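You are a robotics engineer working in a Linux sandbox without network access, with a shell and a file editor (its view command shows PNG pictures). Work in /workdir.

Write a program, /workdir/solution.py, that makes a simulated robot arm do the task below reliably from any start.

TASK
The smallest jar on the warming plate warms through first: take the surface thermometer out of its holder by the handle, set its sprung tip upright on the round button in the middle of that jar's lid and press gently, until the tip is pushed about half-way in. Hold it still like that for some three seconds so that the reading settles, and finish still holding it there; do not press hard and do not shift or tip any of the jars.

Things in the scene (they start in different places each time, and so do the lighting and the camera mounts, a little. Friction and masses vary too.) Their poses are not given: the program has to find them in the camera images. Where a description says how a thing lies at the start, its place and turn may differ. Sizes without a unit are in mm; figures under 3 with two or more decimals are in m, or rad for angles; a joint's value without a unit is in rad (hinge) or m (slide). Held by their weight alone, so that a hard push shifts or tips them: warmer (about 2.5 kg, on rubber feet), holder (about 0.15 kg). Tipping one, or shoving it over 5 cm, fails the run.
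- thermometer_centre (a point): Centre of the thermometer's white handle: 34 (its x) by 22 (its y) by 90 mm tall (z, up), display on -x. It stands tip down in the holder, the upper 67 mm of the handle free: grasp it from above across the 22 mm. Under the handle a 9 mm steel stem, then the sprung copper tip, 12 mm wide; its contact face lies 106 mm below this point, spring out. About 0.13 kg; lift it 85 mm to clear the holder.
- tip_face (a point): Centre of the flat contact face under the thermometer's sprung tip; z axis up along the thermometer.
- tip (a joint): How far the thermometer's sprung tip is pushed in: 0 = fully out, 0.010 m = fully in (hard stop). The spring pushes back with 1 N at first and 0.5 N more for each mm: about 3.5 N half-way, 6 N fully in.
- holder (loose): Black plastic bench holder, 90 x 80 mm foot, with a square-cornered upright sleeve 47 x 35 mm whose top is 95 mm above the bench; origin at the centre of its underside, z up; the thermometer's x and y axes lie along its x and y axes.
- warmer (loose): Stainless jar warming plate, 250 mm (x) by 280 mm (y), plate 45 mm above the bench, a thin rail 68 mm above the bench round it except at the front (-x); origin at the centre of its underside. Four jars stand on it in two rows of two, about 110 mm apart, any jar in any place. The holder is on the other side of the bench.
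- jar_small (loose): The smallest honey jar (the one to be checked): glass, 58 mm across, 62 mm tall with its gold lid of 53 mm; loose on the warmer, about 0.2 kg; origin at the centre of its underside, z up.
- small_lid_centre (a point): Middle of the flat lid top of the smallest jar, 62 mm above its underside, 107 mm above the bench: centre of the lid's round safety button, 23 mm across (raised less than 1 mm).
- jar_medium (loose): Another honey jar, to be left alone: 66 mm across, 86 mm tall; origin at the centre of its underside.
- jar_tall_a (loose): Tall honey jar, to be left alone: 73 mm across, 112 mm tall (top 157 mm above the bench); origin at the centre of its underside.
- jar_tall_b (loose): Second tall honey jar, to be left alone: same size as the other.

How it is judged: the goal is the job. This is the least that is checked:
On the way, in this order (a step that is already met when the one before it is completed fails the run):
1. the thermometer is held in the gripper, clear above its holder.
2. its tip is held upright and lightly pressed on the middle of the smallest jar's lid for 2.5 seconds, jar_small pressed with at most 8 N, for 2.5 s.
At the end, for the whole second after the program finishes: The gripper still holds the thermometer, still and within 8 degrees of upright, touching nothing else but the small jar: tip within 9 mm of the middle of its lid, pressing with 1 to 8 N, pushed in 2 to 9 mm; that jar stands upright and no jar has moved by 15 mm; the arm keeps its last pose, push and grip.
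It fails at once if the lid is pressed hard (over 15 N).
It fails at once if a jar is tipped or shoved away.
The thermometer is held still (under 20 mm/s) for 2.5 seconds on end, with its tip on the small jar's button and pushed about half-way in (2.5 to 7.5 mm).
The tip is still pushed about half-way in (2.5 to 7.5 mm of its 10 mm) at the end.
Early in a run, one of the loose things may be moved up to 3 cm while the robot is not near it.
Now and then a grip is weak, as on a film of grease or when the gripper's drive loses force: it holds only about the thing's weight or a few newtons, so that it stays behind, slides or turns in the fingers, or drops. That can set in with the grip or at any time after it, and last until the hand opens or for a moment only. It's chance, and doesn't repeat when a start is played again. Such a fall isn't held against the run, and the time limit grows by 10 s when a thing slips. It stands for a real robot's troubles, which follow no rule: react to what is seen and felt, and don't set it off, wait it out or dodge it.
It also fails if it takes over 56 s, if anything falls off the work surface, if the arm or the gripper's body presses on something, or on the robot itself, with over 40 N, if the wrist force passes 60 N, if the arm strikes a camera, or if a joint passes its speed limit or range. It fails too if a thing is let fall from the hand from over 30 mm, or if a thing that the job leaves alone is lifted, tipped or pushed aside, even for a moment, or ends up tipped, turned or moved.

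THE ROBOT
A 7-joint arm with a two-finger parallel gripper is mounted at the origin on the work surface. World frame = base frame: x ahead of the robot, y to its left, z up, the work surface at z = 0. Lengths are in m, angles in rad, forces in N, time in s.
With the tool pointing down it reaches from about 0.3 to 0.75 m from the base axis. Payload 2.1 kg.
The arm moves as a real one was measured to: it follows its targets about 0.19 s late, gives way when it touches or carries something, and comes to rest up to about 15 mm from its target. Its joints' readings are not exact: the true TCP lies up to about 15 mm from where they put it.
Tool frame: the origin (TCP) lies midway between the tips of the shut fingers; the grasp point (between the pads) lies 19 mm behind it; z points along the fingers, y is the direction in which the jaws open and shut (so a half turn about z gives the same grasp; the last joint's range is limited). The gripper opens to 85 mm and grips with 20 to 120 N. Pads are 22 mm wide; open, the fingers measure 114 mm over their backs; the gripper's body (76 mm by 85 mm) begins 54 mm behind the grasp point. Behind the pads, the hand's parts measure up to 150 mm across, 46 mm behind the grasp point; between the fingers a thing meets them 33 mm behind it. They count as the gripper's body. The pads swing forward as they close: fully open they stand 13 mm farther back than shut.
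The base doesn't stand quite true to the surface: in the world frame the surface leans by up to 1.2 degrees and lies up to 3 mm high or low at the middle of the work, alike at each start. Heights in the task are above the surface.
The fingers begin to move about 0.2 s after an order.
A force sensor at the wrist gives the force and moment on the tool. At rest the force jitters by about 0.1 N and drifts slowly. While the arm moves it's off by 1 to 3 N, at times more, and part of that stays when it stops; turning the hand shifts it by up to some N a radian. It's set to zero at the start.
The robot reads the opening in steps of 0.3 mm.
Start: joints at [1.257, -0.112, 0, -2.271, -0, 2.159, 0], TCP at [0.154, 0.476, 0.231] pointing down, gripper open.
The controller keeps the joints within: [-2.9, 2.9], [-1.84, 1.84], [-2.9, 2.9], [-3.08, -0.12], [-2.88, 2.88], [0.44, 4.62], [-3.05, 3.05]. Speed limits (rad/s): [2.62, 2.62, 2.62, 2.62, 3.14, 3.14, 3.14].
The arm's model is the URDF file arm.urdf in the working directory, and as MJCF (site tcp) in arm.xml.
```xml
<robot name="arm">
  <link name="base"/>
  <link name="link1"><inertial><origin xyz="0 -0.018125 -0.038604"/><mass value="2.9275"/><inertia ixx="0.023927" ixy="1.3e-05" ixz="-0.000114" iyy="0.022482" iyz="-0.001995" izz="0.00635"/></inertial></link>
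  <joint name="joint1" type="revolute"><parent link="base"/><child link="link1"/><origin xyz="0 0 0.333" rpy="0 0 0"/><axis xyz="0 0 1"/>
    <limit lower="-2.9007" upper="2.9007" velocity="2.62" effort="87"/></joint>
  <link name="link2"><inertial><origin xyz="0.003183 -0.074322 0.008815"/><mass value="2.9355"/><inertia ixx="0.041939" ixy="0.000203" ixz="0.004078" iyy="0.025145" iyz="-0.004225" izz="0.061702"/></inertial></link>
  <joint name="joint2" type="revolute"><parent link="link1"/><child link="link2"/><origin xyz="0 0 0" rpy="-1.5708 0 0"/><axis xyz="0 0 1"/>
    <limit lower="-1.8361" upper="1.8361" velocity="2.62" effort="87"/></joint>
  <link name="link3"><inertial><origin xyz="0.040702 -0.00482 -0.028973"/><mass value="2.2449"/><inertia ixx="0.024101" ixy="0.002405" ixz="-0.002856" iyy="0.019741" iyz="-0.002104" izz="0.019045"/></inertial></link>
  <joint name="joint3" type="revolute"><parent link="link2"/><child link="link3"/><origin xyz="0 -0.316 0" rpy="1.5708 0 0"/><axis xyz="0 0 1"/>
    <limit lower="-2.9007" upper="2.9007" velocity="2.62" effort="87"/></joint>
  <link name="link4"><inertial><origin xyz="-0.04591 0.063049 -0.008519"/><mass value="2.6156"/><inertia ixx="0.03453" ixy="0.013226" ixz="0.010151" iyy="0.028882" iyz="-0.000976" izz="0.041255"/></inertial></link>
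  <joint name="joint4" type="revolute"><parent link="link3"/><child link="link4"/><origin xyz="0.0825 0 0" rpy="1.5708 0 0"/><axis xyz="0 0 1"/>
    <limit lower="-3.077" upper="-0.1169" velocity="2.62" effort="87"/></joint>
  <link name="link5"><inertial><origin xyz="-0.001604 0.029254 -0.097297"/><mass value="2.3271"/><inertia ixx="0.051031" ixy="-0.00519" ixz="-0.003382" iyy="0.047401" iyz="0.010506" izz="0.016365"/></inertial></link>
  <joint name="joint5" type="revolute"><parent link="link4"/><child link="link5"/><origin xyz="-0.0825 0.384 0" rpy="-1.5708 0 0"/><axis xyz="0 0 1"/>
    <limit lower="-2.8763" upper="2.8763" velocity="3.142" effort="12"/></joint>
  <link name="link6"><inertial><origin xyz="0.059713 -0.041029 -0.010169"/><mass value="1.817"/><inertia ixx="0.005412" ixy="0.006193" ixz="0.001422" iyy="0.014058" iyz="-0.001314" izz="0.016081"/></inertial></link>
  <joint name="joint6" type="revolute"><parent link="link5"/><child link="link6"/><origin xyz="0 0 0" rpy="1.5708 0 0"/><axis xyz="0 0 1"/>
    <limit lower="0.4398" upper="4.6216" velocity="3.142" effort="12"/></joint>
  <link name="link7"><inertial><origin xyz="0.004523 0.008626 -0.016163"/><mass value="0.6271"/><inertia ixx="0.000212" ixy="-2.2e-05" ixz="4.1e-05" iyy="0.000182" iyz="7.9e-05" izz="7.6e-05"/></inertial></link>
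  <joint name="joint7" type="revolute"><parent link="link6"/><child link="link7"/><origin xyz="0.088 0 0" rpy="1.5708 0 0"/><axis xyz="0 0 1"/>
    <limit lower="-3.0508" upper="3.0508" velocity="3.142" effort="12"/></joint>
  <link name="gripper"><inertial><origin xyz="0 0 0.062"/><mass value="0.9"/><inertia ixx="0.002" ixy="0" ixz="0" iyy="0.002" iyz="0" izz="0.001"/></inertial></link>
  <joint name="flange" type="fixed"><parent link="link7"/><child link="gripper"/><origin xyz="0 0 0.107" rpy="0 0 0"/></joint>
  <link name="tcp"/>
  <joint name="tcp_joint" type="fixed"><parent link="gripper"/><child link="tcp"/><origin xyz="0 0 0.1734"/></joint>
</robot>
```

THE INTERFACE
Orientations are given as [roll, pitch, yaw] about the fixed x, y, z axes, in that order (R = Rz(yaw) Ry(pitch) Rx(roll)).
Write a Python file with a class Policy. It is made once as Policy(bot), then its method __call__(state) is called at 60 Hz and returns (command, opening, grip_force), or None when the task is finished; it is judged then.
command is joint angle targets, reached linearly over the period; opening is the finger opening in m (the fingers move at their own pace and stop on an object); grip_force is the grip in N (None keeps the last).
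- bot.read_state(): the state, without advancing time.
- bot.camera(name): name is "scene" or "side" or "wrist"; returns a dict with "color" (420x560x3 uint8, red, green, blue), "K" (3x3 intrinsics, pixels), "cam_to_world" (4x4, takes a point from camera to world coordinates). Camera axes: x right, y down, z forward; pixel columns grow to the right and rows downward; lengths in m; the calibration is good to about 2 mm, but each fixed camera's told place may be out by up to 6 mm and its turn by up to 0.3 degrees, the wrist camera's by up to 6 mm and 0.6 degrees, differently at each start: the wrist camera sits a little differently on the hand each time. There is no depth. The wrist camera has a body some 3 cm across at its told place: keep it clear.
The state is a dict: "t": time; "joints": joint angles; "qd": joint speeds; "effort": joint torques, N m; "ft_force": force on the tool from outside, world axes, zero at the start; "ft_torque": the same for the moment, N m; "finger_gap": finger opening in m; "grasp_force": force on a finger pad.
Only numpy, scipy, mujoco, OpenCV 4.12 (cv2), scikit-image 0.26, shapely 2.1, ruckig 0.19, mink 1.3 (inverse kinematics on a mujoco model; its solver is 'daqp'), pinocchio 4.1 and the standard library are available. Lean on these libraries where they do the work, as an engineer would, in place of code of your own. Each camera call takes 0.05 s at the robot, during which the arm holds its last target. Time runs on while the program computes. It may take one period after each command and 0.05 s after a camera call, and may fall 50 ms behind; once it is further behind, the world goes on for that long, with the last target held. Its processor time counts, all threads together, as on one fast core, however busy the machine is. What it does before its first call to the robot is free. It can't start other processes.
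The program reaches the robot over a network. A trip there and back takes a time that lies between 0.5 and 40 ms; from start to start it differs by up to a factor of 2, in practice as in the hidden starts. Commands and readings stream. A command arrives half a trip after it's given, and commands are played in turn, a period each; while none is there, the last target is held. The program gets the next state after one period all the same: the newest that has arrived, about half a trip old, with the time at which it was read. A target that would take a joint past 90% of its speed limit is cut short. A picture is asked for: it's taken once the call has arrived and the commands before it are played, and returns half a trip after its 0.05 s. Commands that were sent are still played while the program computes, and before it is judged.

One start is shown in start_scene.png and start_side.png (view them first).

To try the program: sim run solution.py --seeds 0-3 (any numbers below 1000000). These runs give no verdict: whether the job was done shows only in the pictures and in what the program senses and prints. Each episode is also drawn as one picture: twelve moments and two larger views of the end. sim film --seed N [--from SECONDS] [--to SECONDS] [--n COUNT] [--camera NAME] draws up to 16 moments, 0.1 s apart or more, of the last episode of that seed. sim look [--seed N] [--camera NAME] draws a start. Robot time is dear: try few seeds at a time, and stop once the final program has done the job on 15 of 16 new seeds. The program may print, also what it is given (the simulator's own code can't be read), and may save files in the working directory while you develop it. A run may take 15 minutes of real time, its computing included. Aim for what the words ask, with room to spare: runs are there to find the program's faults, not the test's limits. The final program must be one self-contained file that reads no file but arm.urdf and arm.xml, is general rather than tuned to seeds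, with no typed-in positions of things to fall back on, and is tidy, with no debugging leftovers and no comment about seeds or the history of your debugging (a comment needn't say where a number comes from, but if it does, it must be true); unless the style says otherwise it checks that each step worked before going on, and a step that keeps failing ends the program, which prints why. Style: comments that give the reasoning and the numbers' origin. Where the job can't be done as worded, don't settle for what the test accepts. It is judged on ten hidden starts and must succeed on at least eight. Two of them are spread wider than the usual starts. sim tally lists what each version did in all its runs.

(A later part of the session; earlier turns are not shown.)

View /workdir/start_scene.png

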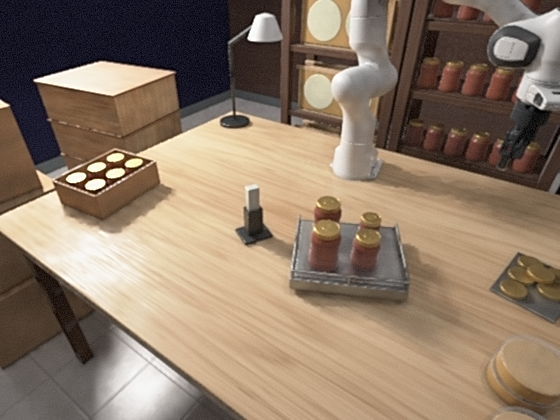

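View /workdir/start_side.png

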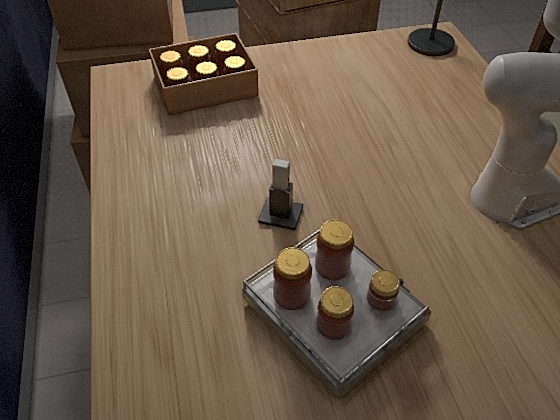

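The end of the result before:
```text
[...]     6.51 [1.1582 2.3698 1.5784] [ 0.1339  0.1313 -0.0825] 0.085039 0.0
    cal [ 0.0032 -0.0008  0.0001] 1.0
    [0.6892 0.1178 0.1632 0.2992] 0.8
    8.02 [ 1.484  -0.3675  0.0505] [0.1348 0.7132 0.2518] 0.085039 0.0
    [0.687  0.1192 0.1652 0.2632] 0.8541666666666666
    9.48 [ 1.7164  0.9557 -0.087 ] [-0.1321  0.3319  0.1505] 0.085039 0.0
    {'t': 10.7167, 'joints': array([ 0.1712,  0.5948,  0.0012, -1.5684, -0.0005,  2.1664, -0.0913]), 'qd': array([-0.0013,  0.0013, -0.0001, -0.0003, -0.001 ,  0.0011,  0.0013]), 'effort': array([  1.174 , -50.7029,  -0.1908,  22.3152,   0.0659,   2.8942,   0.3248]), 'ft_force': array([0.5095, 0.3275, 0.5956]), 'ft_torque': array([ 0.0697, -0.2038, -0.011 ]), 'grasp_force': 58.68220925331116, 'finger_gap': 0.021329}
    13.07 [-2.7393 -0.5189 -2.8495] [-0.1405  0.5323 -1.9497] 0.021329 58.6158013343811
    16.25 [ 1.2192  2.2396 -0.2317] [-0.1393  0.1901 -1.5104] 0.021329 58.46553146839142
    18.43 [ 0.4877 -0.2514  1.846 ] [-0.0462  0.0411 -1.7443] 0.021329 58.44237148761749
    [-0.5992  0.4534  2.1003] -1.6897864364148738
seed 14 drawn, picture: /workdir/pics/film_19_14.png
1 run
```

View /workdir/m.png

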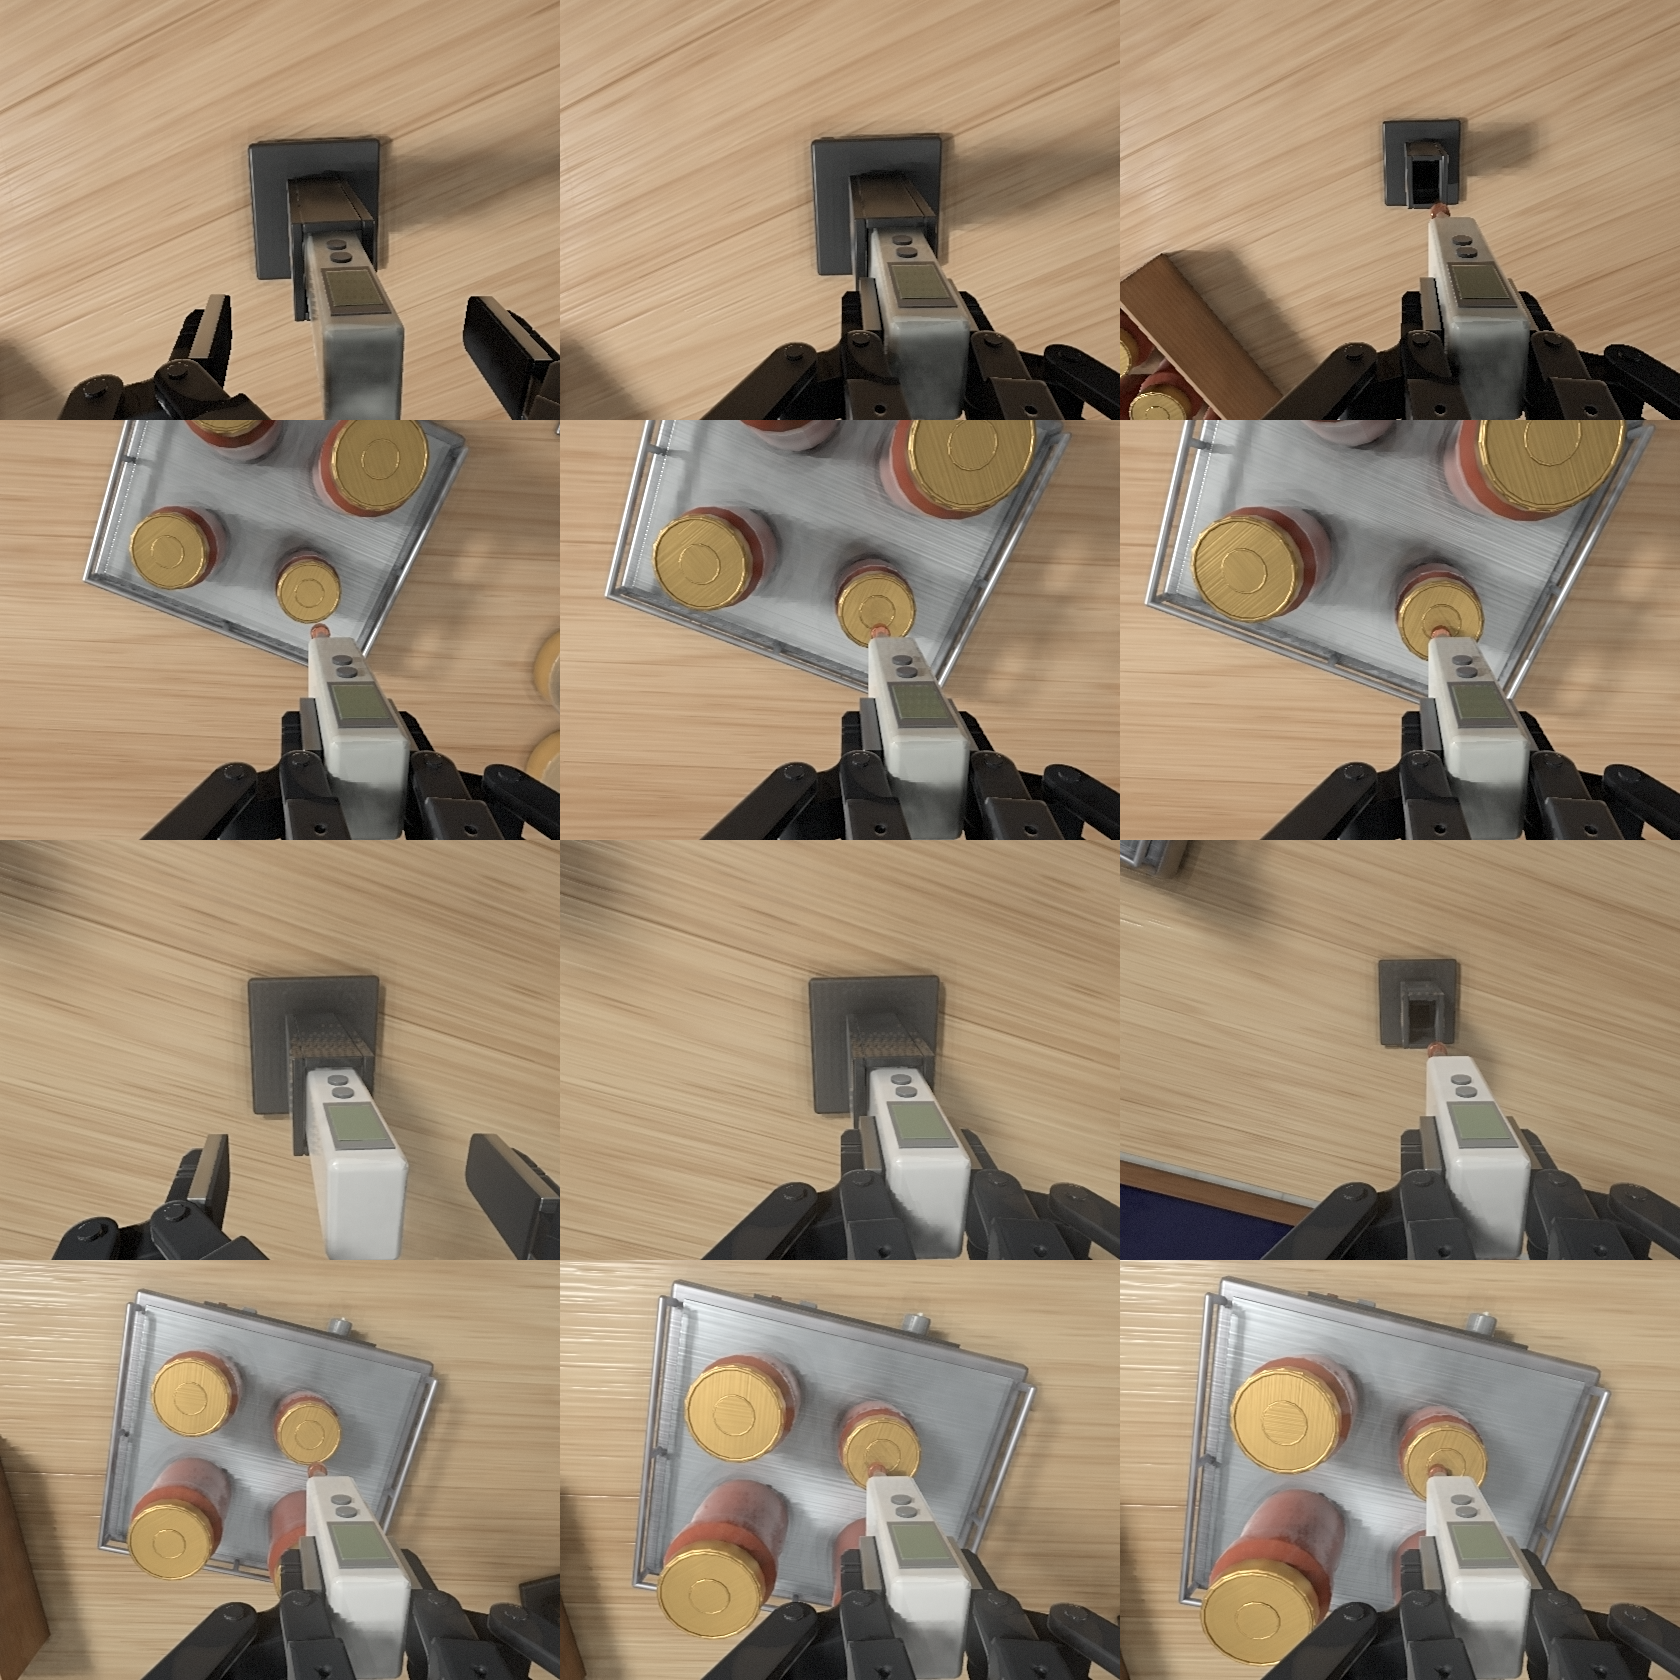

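```bash
cd /workdir; cat dev/base.py dev/fit.py - > dev/a9.py <<'E'
import pickle,glob,time
np.set_printoptions(precision=2,suppress=True,linewidth=200)
arm=Arm(np.array([0,0,0,-2,0,2,0.]));rows=[]
for f in sorted(glob.glob('dev/full/*')):
    P,L=pickle.load(open(f,'rb'));W=[c for c in P if c['name']=='wrist'][-4:];r=[]
    for c in W:
        v=View(c,pose(-c['shift'])@np.linalg.inv(c['tool'])@c['cam_to_world'])
        big=cv2.resize(c['color'][...,::-1],None,fx=5,fy=5,interpolation=cv2.INTER_CUBIC)
        a=np.arange(16)*np.pi/8
        for u in v.project(np.vstack([np.c_[.006*np.cos(a),.006*np.sin(a),0*a+.107],corners(.017,.011,.046),corners(.017,.011,-.044)])):cv2.circle(big,tuple(((u+.5)*5).astype(int)),2,(0,255,0),-1)
        r.append(big[700:1700,1340:1880])
    rows.append(np.hstack(r))
    for q,st,g in L[-330::10]:print(round(st['t'],2),g[:3,3]*1e3,(arm.tool_pose(st['joints'])[:3,3]-[*g[:2,3],0])*1e3,st['ft_force'])
cv2.imwrite('m.png',np.vstack(rows))
E
python dev/a9.py
```

View /workdir/m.png

```text
19.35 [529.82 302.   234.  ] [  0.64   0.61 235.31] [-0.55  0.36 -1.18]
19.6 [529.82 302.   234.  ] [  0.17   0.31 234.48] [-0.41  0.47 -1.17]
19.77 [529.82 302.   234.  ] [  0.09   0.25 234.29] [-0.3   0.46 -1.15]
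19.93 [529.82 302.   233.18] [  0.06   0.22 234.21] [-0.41  0.36 -1.15]
20.1 [529.82 302.   232.02] [ -0.51  -0.12 233.4 ] [-0.43  0.24 -1.37]
20.27 [529.82 302.   230.85] [ -1.19  -0.52 231.9 ] [-0.36  0.6  -1.01]
20.43 [529.82 302.   229.68] [ -1.36  -0.61 230.89] [-0.39  0.31 -1.22]
20.6 [529.82 302.   228.52] [ -1.34  -0.61 230.15] [-0.54  0.27 -1.05]
20.77 [529.82 302.   227.35] [ -1.34  -0.6  229.41] [-0.64  0.42 -1.12]
20.93 [529.82 302.   226.18] [ -1.22  -0.54 228.42] [-0.72  0.43 -0.9 ]
21.1 [529.82 302.   225.02] [ -0.96  -0.39 227.06] [-0.7   0.57 -1.14]
21.27 [529.82 302.   223.85] [ -0.67  -0.23 225.58] [-0.12  0.4  -0.85]
21.43 [529.82 302.   222.68] [ -0.4   -0.12 224.21] [-0.36  0.35 -0.71]
21.6 [529.82 302.   221.52] [ -0.2   -0.07 222.97] [-0.59  0.2  -1.16]
21.77 [529.82 302.   220.35] [ -0.08  -0.05 221.8 ] [-0.67  0.52 -1.12]
21.93 [529.82 302.   219.18] [ -0.01  -0.06 220.64] [-0.53  0.59 -1.  ]
22.1 [529.82 302.   218.02] [  0.03  -0.06 219.47] [-0.58  0.28 -1.04]
22.27 [529.82 302.   216.85] [  0.05  -0.07 218.29] [-0.49  0.48 -1.27]
22.43 [529.82 302.   215.68] [  0.06  -0.08 217.11] [-0.18  0.41 -1.11]
22.6 [529.82 302.   214.52] [  0.06  -0.09 215.94] [-0.52  0.44 -1.13]
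22.77 [529.82 302.   213.35] [  0.07  -0.09 214.77] [-0.43  0.28 -1.08]
22.93 [529.82 302.   212.18] [  0.07  -0.09 213.6 ] [-0.35  0.29 -0.83]
23.1 [529.82 302.   211.02] [  0.29   0.03 213.47] [-0.58  0.08  0.08]
23.27 [529.82 302.   209.85] [  0.37   0.07 213.25] [-0.48 -0.02  0.14]
23.43 [529.82 302.   208.68] [  0.31   0.04 212.47] [-0.57  0.32  0.62]
23.6 [529.82 302.   207.52] [  0.29   0.02 211.53] [-0.7   0.36  0.99]
23.77 [529.82 302.   206.35] [  0.29   0.01 210.59] [-0.92  0.43  1.65]
23.93 [529.82 302.   205.3 ] [  0.29   0.01 209.64] [-0.87  0.3   1.92]
24.1 [529.82 302.   205.3 ] [  0.29   0.01 208.69] [-0.78  0.29  2.34]
24.27 [529.82 302.   205.3 ] [  0.3    0.01 208.47] [-0.86  0.17  2.46]
24.43 [529.82 302.   205.3 ] [  0.3    0.   208.46] [-0.84  0.24  2.59]
24.6 [529.82 302.   205.3 ] [  0.3    0.   208.47] [-0.84  0.19  2.54]
24.77 [529.82 302.   205.3 ] [  0.3    0.01 208.47] [-0.95  0.17  2.58]
17.5 [ 462.07 -222.27  234.  ] [ -1.02   0.47 231.7 ] [-0.12  0.27 -2.18]
17.67 [ 462.07 -222.27  234.  ] [ -0.41   0.18 231.06] [-0.09  0.21 -1.67]
17.83 [ 462.07 -222.27  234.  ] [ -0.    -0.01 231.95] [-0.4   0.27 -1.68]
18.0 [ 462.07 -222.27  234.  ] [  0.45  -0.23 234.54] [-0.02  0.19 -1.53]
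18.17 [ 462.07 -222.27  234.  ] [  0.94  -0.47 236.1 ] [ 0.21  0.08 -1.75]
18.33 [ 462.07 -222.27  234.  ] [  0.79  -0.4  236.06] [-0.15  0.07 -1.85]
18.57 [ 462.07 -222.27  234.  ] [  0.25  -0.13 235.1 ] [ 0.05  0.41 -1.81]
18.73 [ 462.07 -222.27  234.  ] [  0.1   -0.07 234.27] [-0.03  0.24 -1.66]
18.9 [ 462.07 -222.27  233.42] [  0.05  -0.05 233.98] [-0.    0.1  -1.65]
19.07 [ 462.07 -222.27  232.25] [ -0.22   0.05 233.55] [ 0.01  0.1  -1.68]
19.23 [ 462.07 -222.27  231.08] [ -0.98   0.36 232.36] [ 0.02  0.05 -1.67]
19.4 [ 462.07 -222.27  229.92] [ -1.24   0.48 231.24] [-0.06  0.24 -1.48]
19.57 [ 462.07 -222.27  228.75] [ -0.99   0.37 230.12] [-0.2   0.1  -1.58]
19.73 [ 462.07 -222.27  227.58] [ -0.7    0.24 228.94] [-0.05  0.24 -1.64]
19.9 [ 462.07 -222.27  226.42] [ -0.47   0.13 227.76] [ 0.13  0.39 -1.33]
20.07 [ 462.07 -222.27  225.25] [ -0.31   0.06 226.61] [-0.05  0.55 -1.56]
20.23 [ 462.07 -222.27  224.08] [ -0.21   0.02 225.46] [ 0.05 -0.05 -1.41]
20.4 [ 462.07 -222.27  222.92] [ -0.15  -0.01 224.32] [-0.18  0.26 -1.52]
20.57 [ 462.07 -222.27  221.75] [ -0.11  -0.03 223.16] [ 0.    0.27 -1.65]
20.73 [ 462.07 -222.27  220.58] [ -0.08  -0.05 221.99] [ 0.12  0.42 -1.52]
20.9 [ 462.07 -222.27  219.42] [ -0.06  -0.05 220.83] [ 0.09  0.2  -1.45]
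21.07 [ 462.07 -222.27  218.25] [ -0.05  -0.06 219.66] [ 0.02  0.24 -1.44]
21.23 [ 462.07 -222.27  217.08] [  0.07  -0.1  219.05] [-0.38  0.43 -0.08]
21.4 [ 462.07 -222.27  215.92] [  0.25  -0.18 218.99] [-0.31  0.31 -0.34]
21.57 [ 462.07 -222.27  214.75] [  0.2   -0.15 218.3 ] [-0.23  0.23 -0.13]
21.73 [ 462.07 -222.27  213.58] [  0.18  -0.13 217.33] [-0.05  0.69  0.53]
21.9 [ 462.07 -222.27  212.42] [  0.18  -0.12 216.37] [-0.22  0.51  0.98]
22.07 [ 462.07 -222.27  211.37] [  0.19  -0.11 215.42] [-0.35  0.37  1.34]
22.23 [ 462.07 -222.27  211.37] [  0.2   -0.1  214.49] [-0.62  0.55  1.74]
22.4 [ 462.07 -222.27  211.37] [  0.21  -0.1  214.32] [-0.49  0.36  1.94]
22.57 [ 462.07 -222.27  211.37] [  0.21  -0.1  214.32] [-0.6   0.52  2.01]
22.73 [ 462.07 -222.27  211.37] [  0.21  -0.1  214.32] [-0.6   0.56  1.93]
22.9 [ 462.07 -222.27  211.37] [  0.21  -0.1  214.32] [-0.52  0.58  2.1 ]
```

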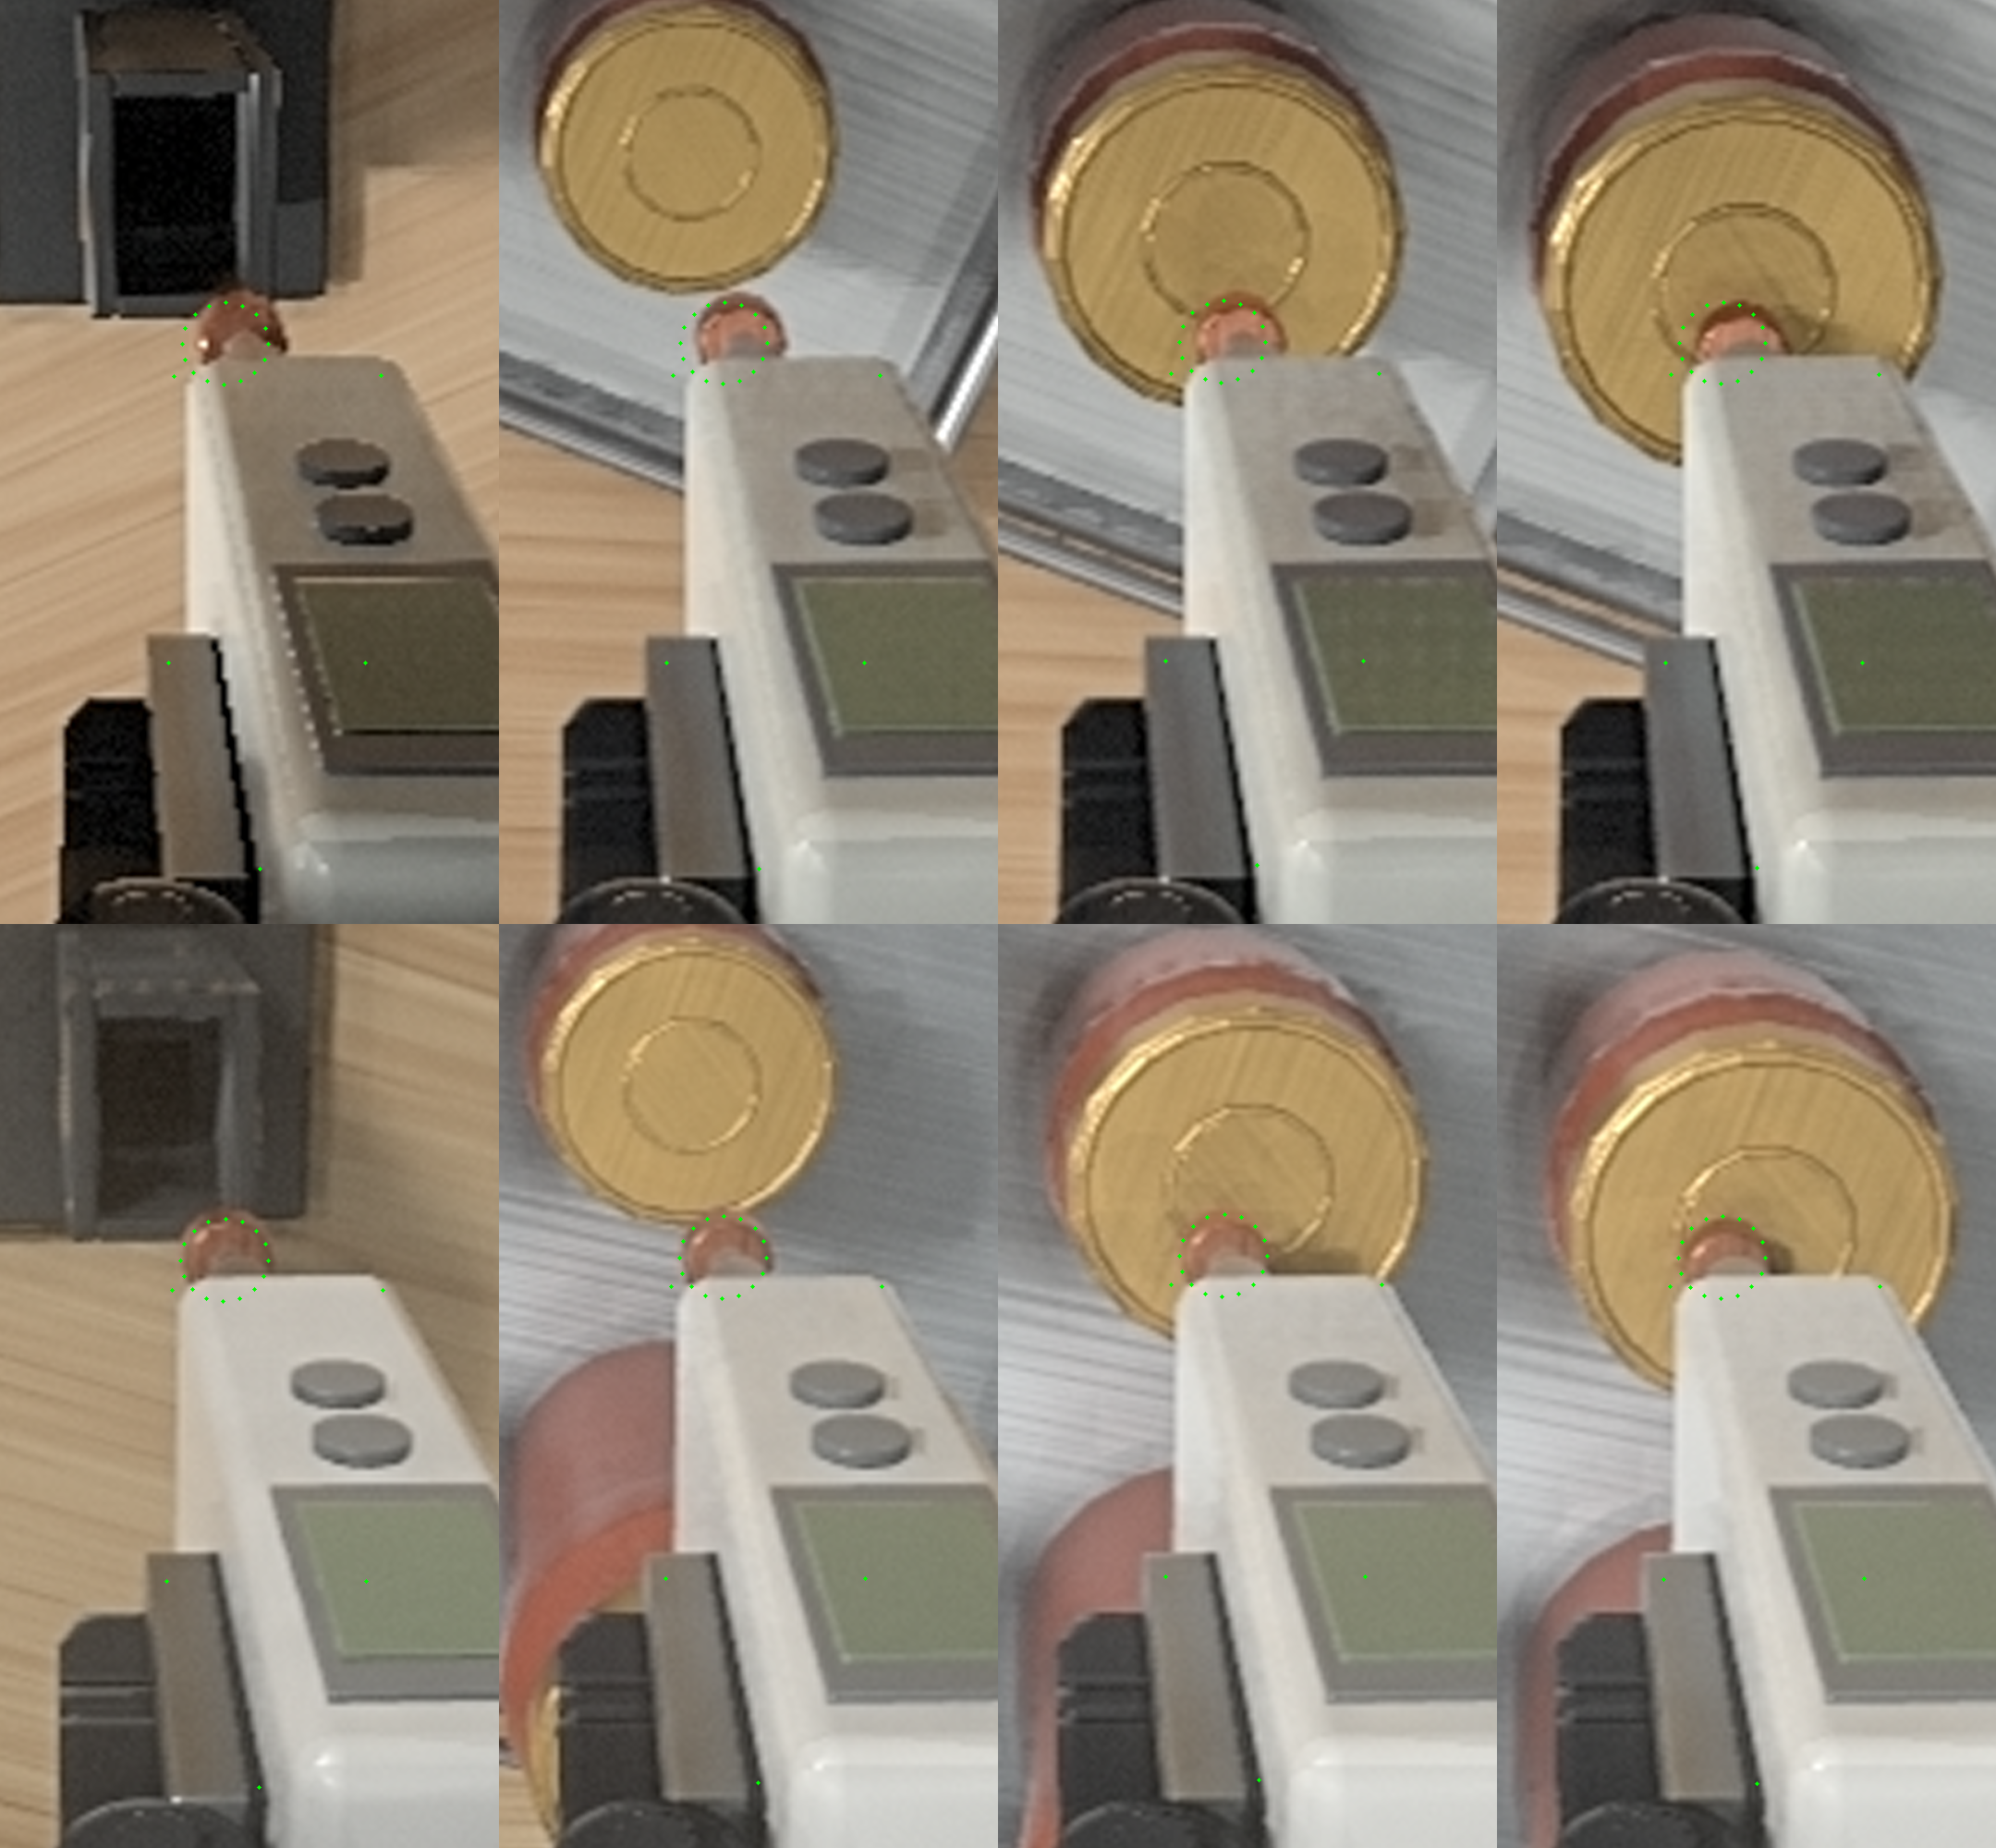

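```bash
cd /workdir; cat dev/base.py dev/fit.py - > dev/a10.py <<'E'
import pickle,glob,time
np.set_printoptions(precision=2,suppress=True,linewidth=200)
rows=[]
for f in sorted(glob.glob('dev/full/*')):
    P,L=pickle.load(open(f,'rb'));W=[c for c in P if c['name']=='wrist'];mount=pose(-W[-1]['shift'])@np.linalg.inv(W[0]['tool'])@W[0]['cam_to_world']
    for c in (W[-5],W[-3]):
        v=View(c,mount);y,z=np.meshgrid(np.arange(.016,-.016,-.0001),np.arange(-.05,.06,.0001))
        im=sample(c['color'],v.project(np.dstack([0*y-.017,y,z])))[...,::-1].copy()
        for k in range(0,1100,100):cv2.line(im,(0,k),(30,k),(0,255,0));cv2.putText(im,str(k//10-50),(0,k+14),0,.5,(0,255,0))
        for k in (50,160,270):cv2.line(im,(k,0),(k,1100),(255,0,0))
        rows.append(im)
    c=W[-3];v=View(c,c['cam_to_world']@np.linalg.inv(np.linalg.inv(W[0]['tool'])@W[0]['cam_to_world'])@mount)
    im=rectify(v,c['color'],c['tool'][:2,3],.107,.04,.00015)[...,::-1]
    im2=rectify(v,np.clip((v.rgb[...,1]-v.rgb[...,2])*800,0,255).astype(np.uint8),c['tool'][:2,3],.107,.04,.00015)
    rows.append(cv2.copyMakeBorder(np.vstack([im,cv2.cvtColor(im2,cv2.COLOR_GRAY2BGR)]),0,len(rows[0])-2*len(im),0,0,0))
cv2.imwrite('m.png',np.hstack(rows))
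E
python dev/a10.py
```

View /workdir/m.png

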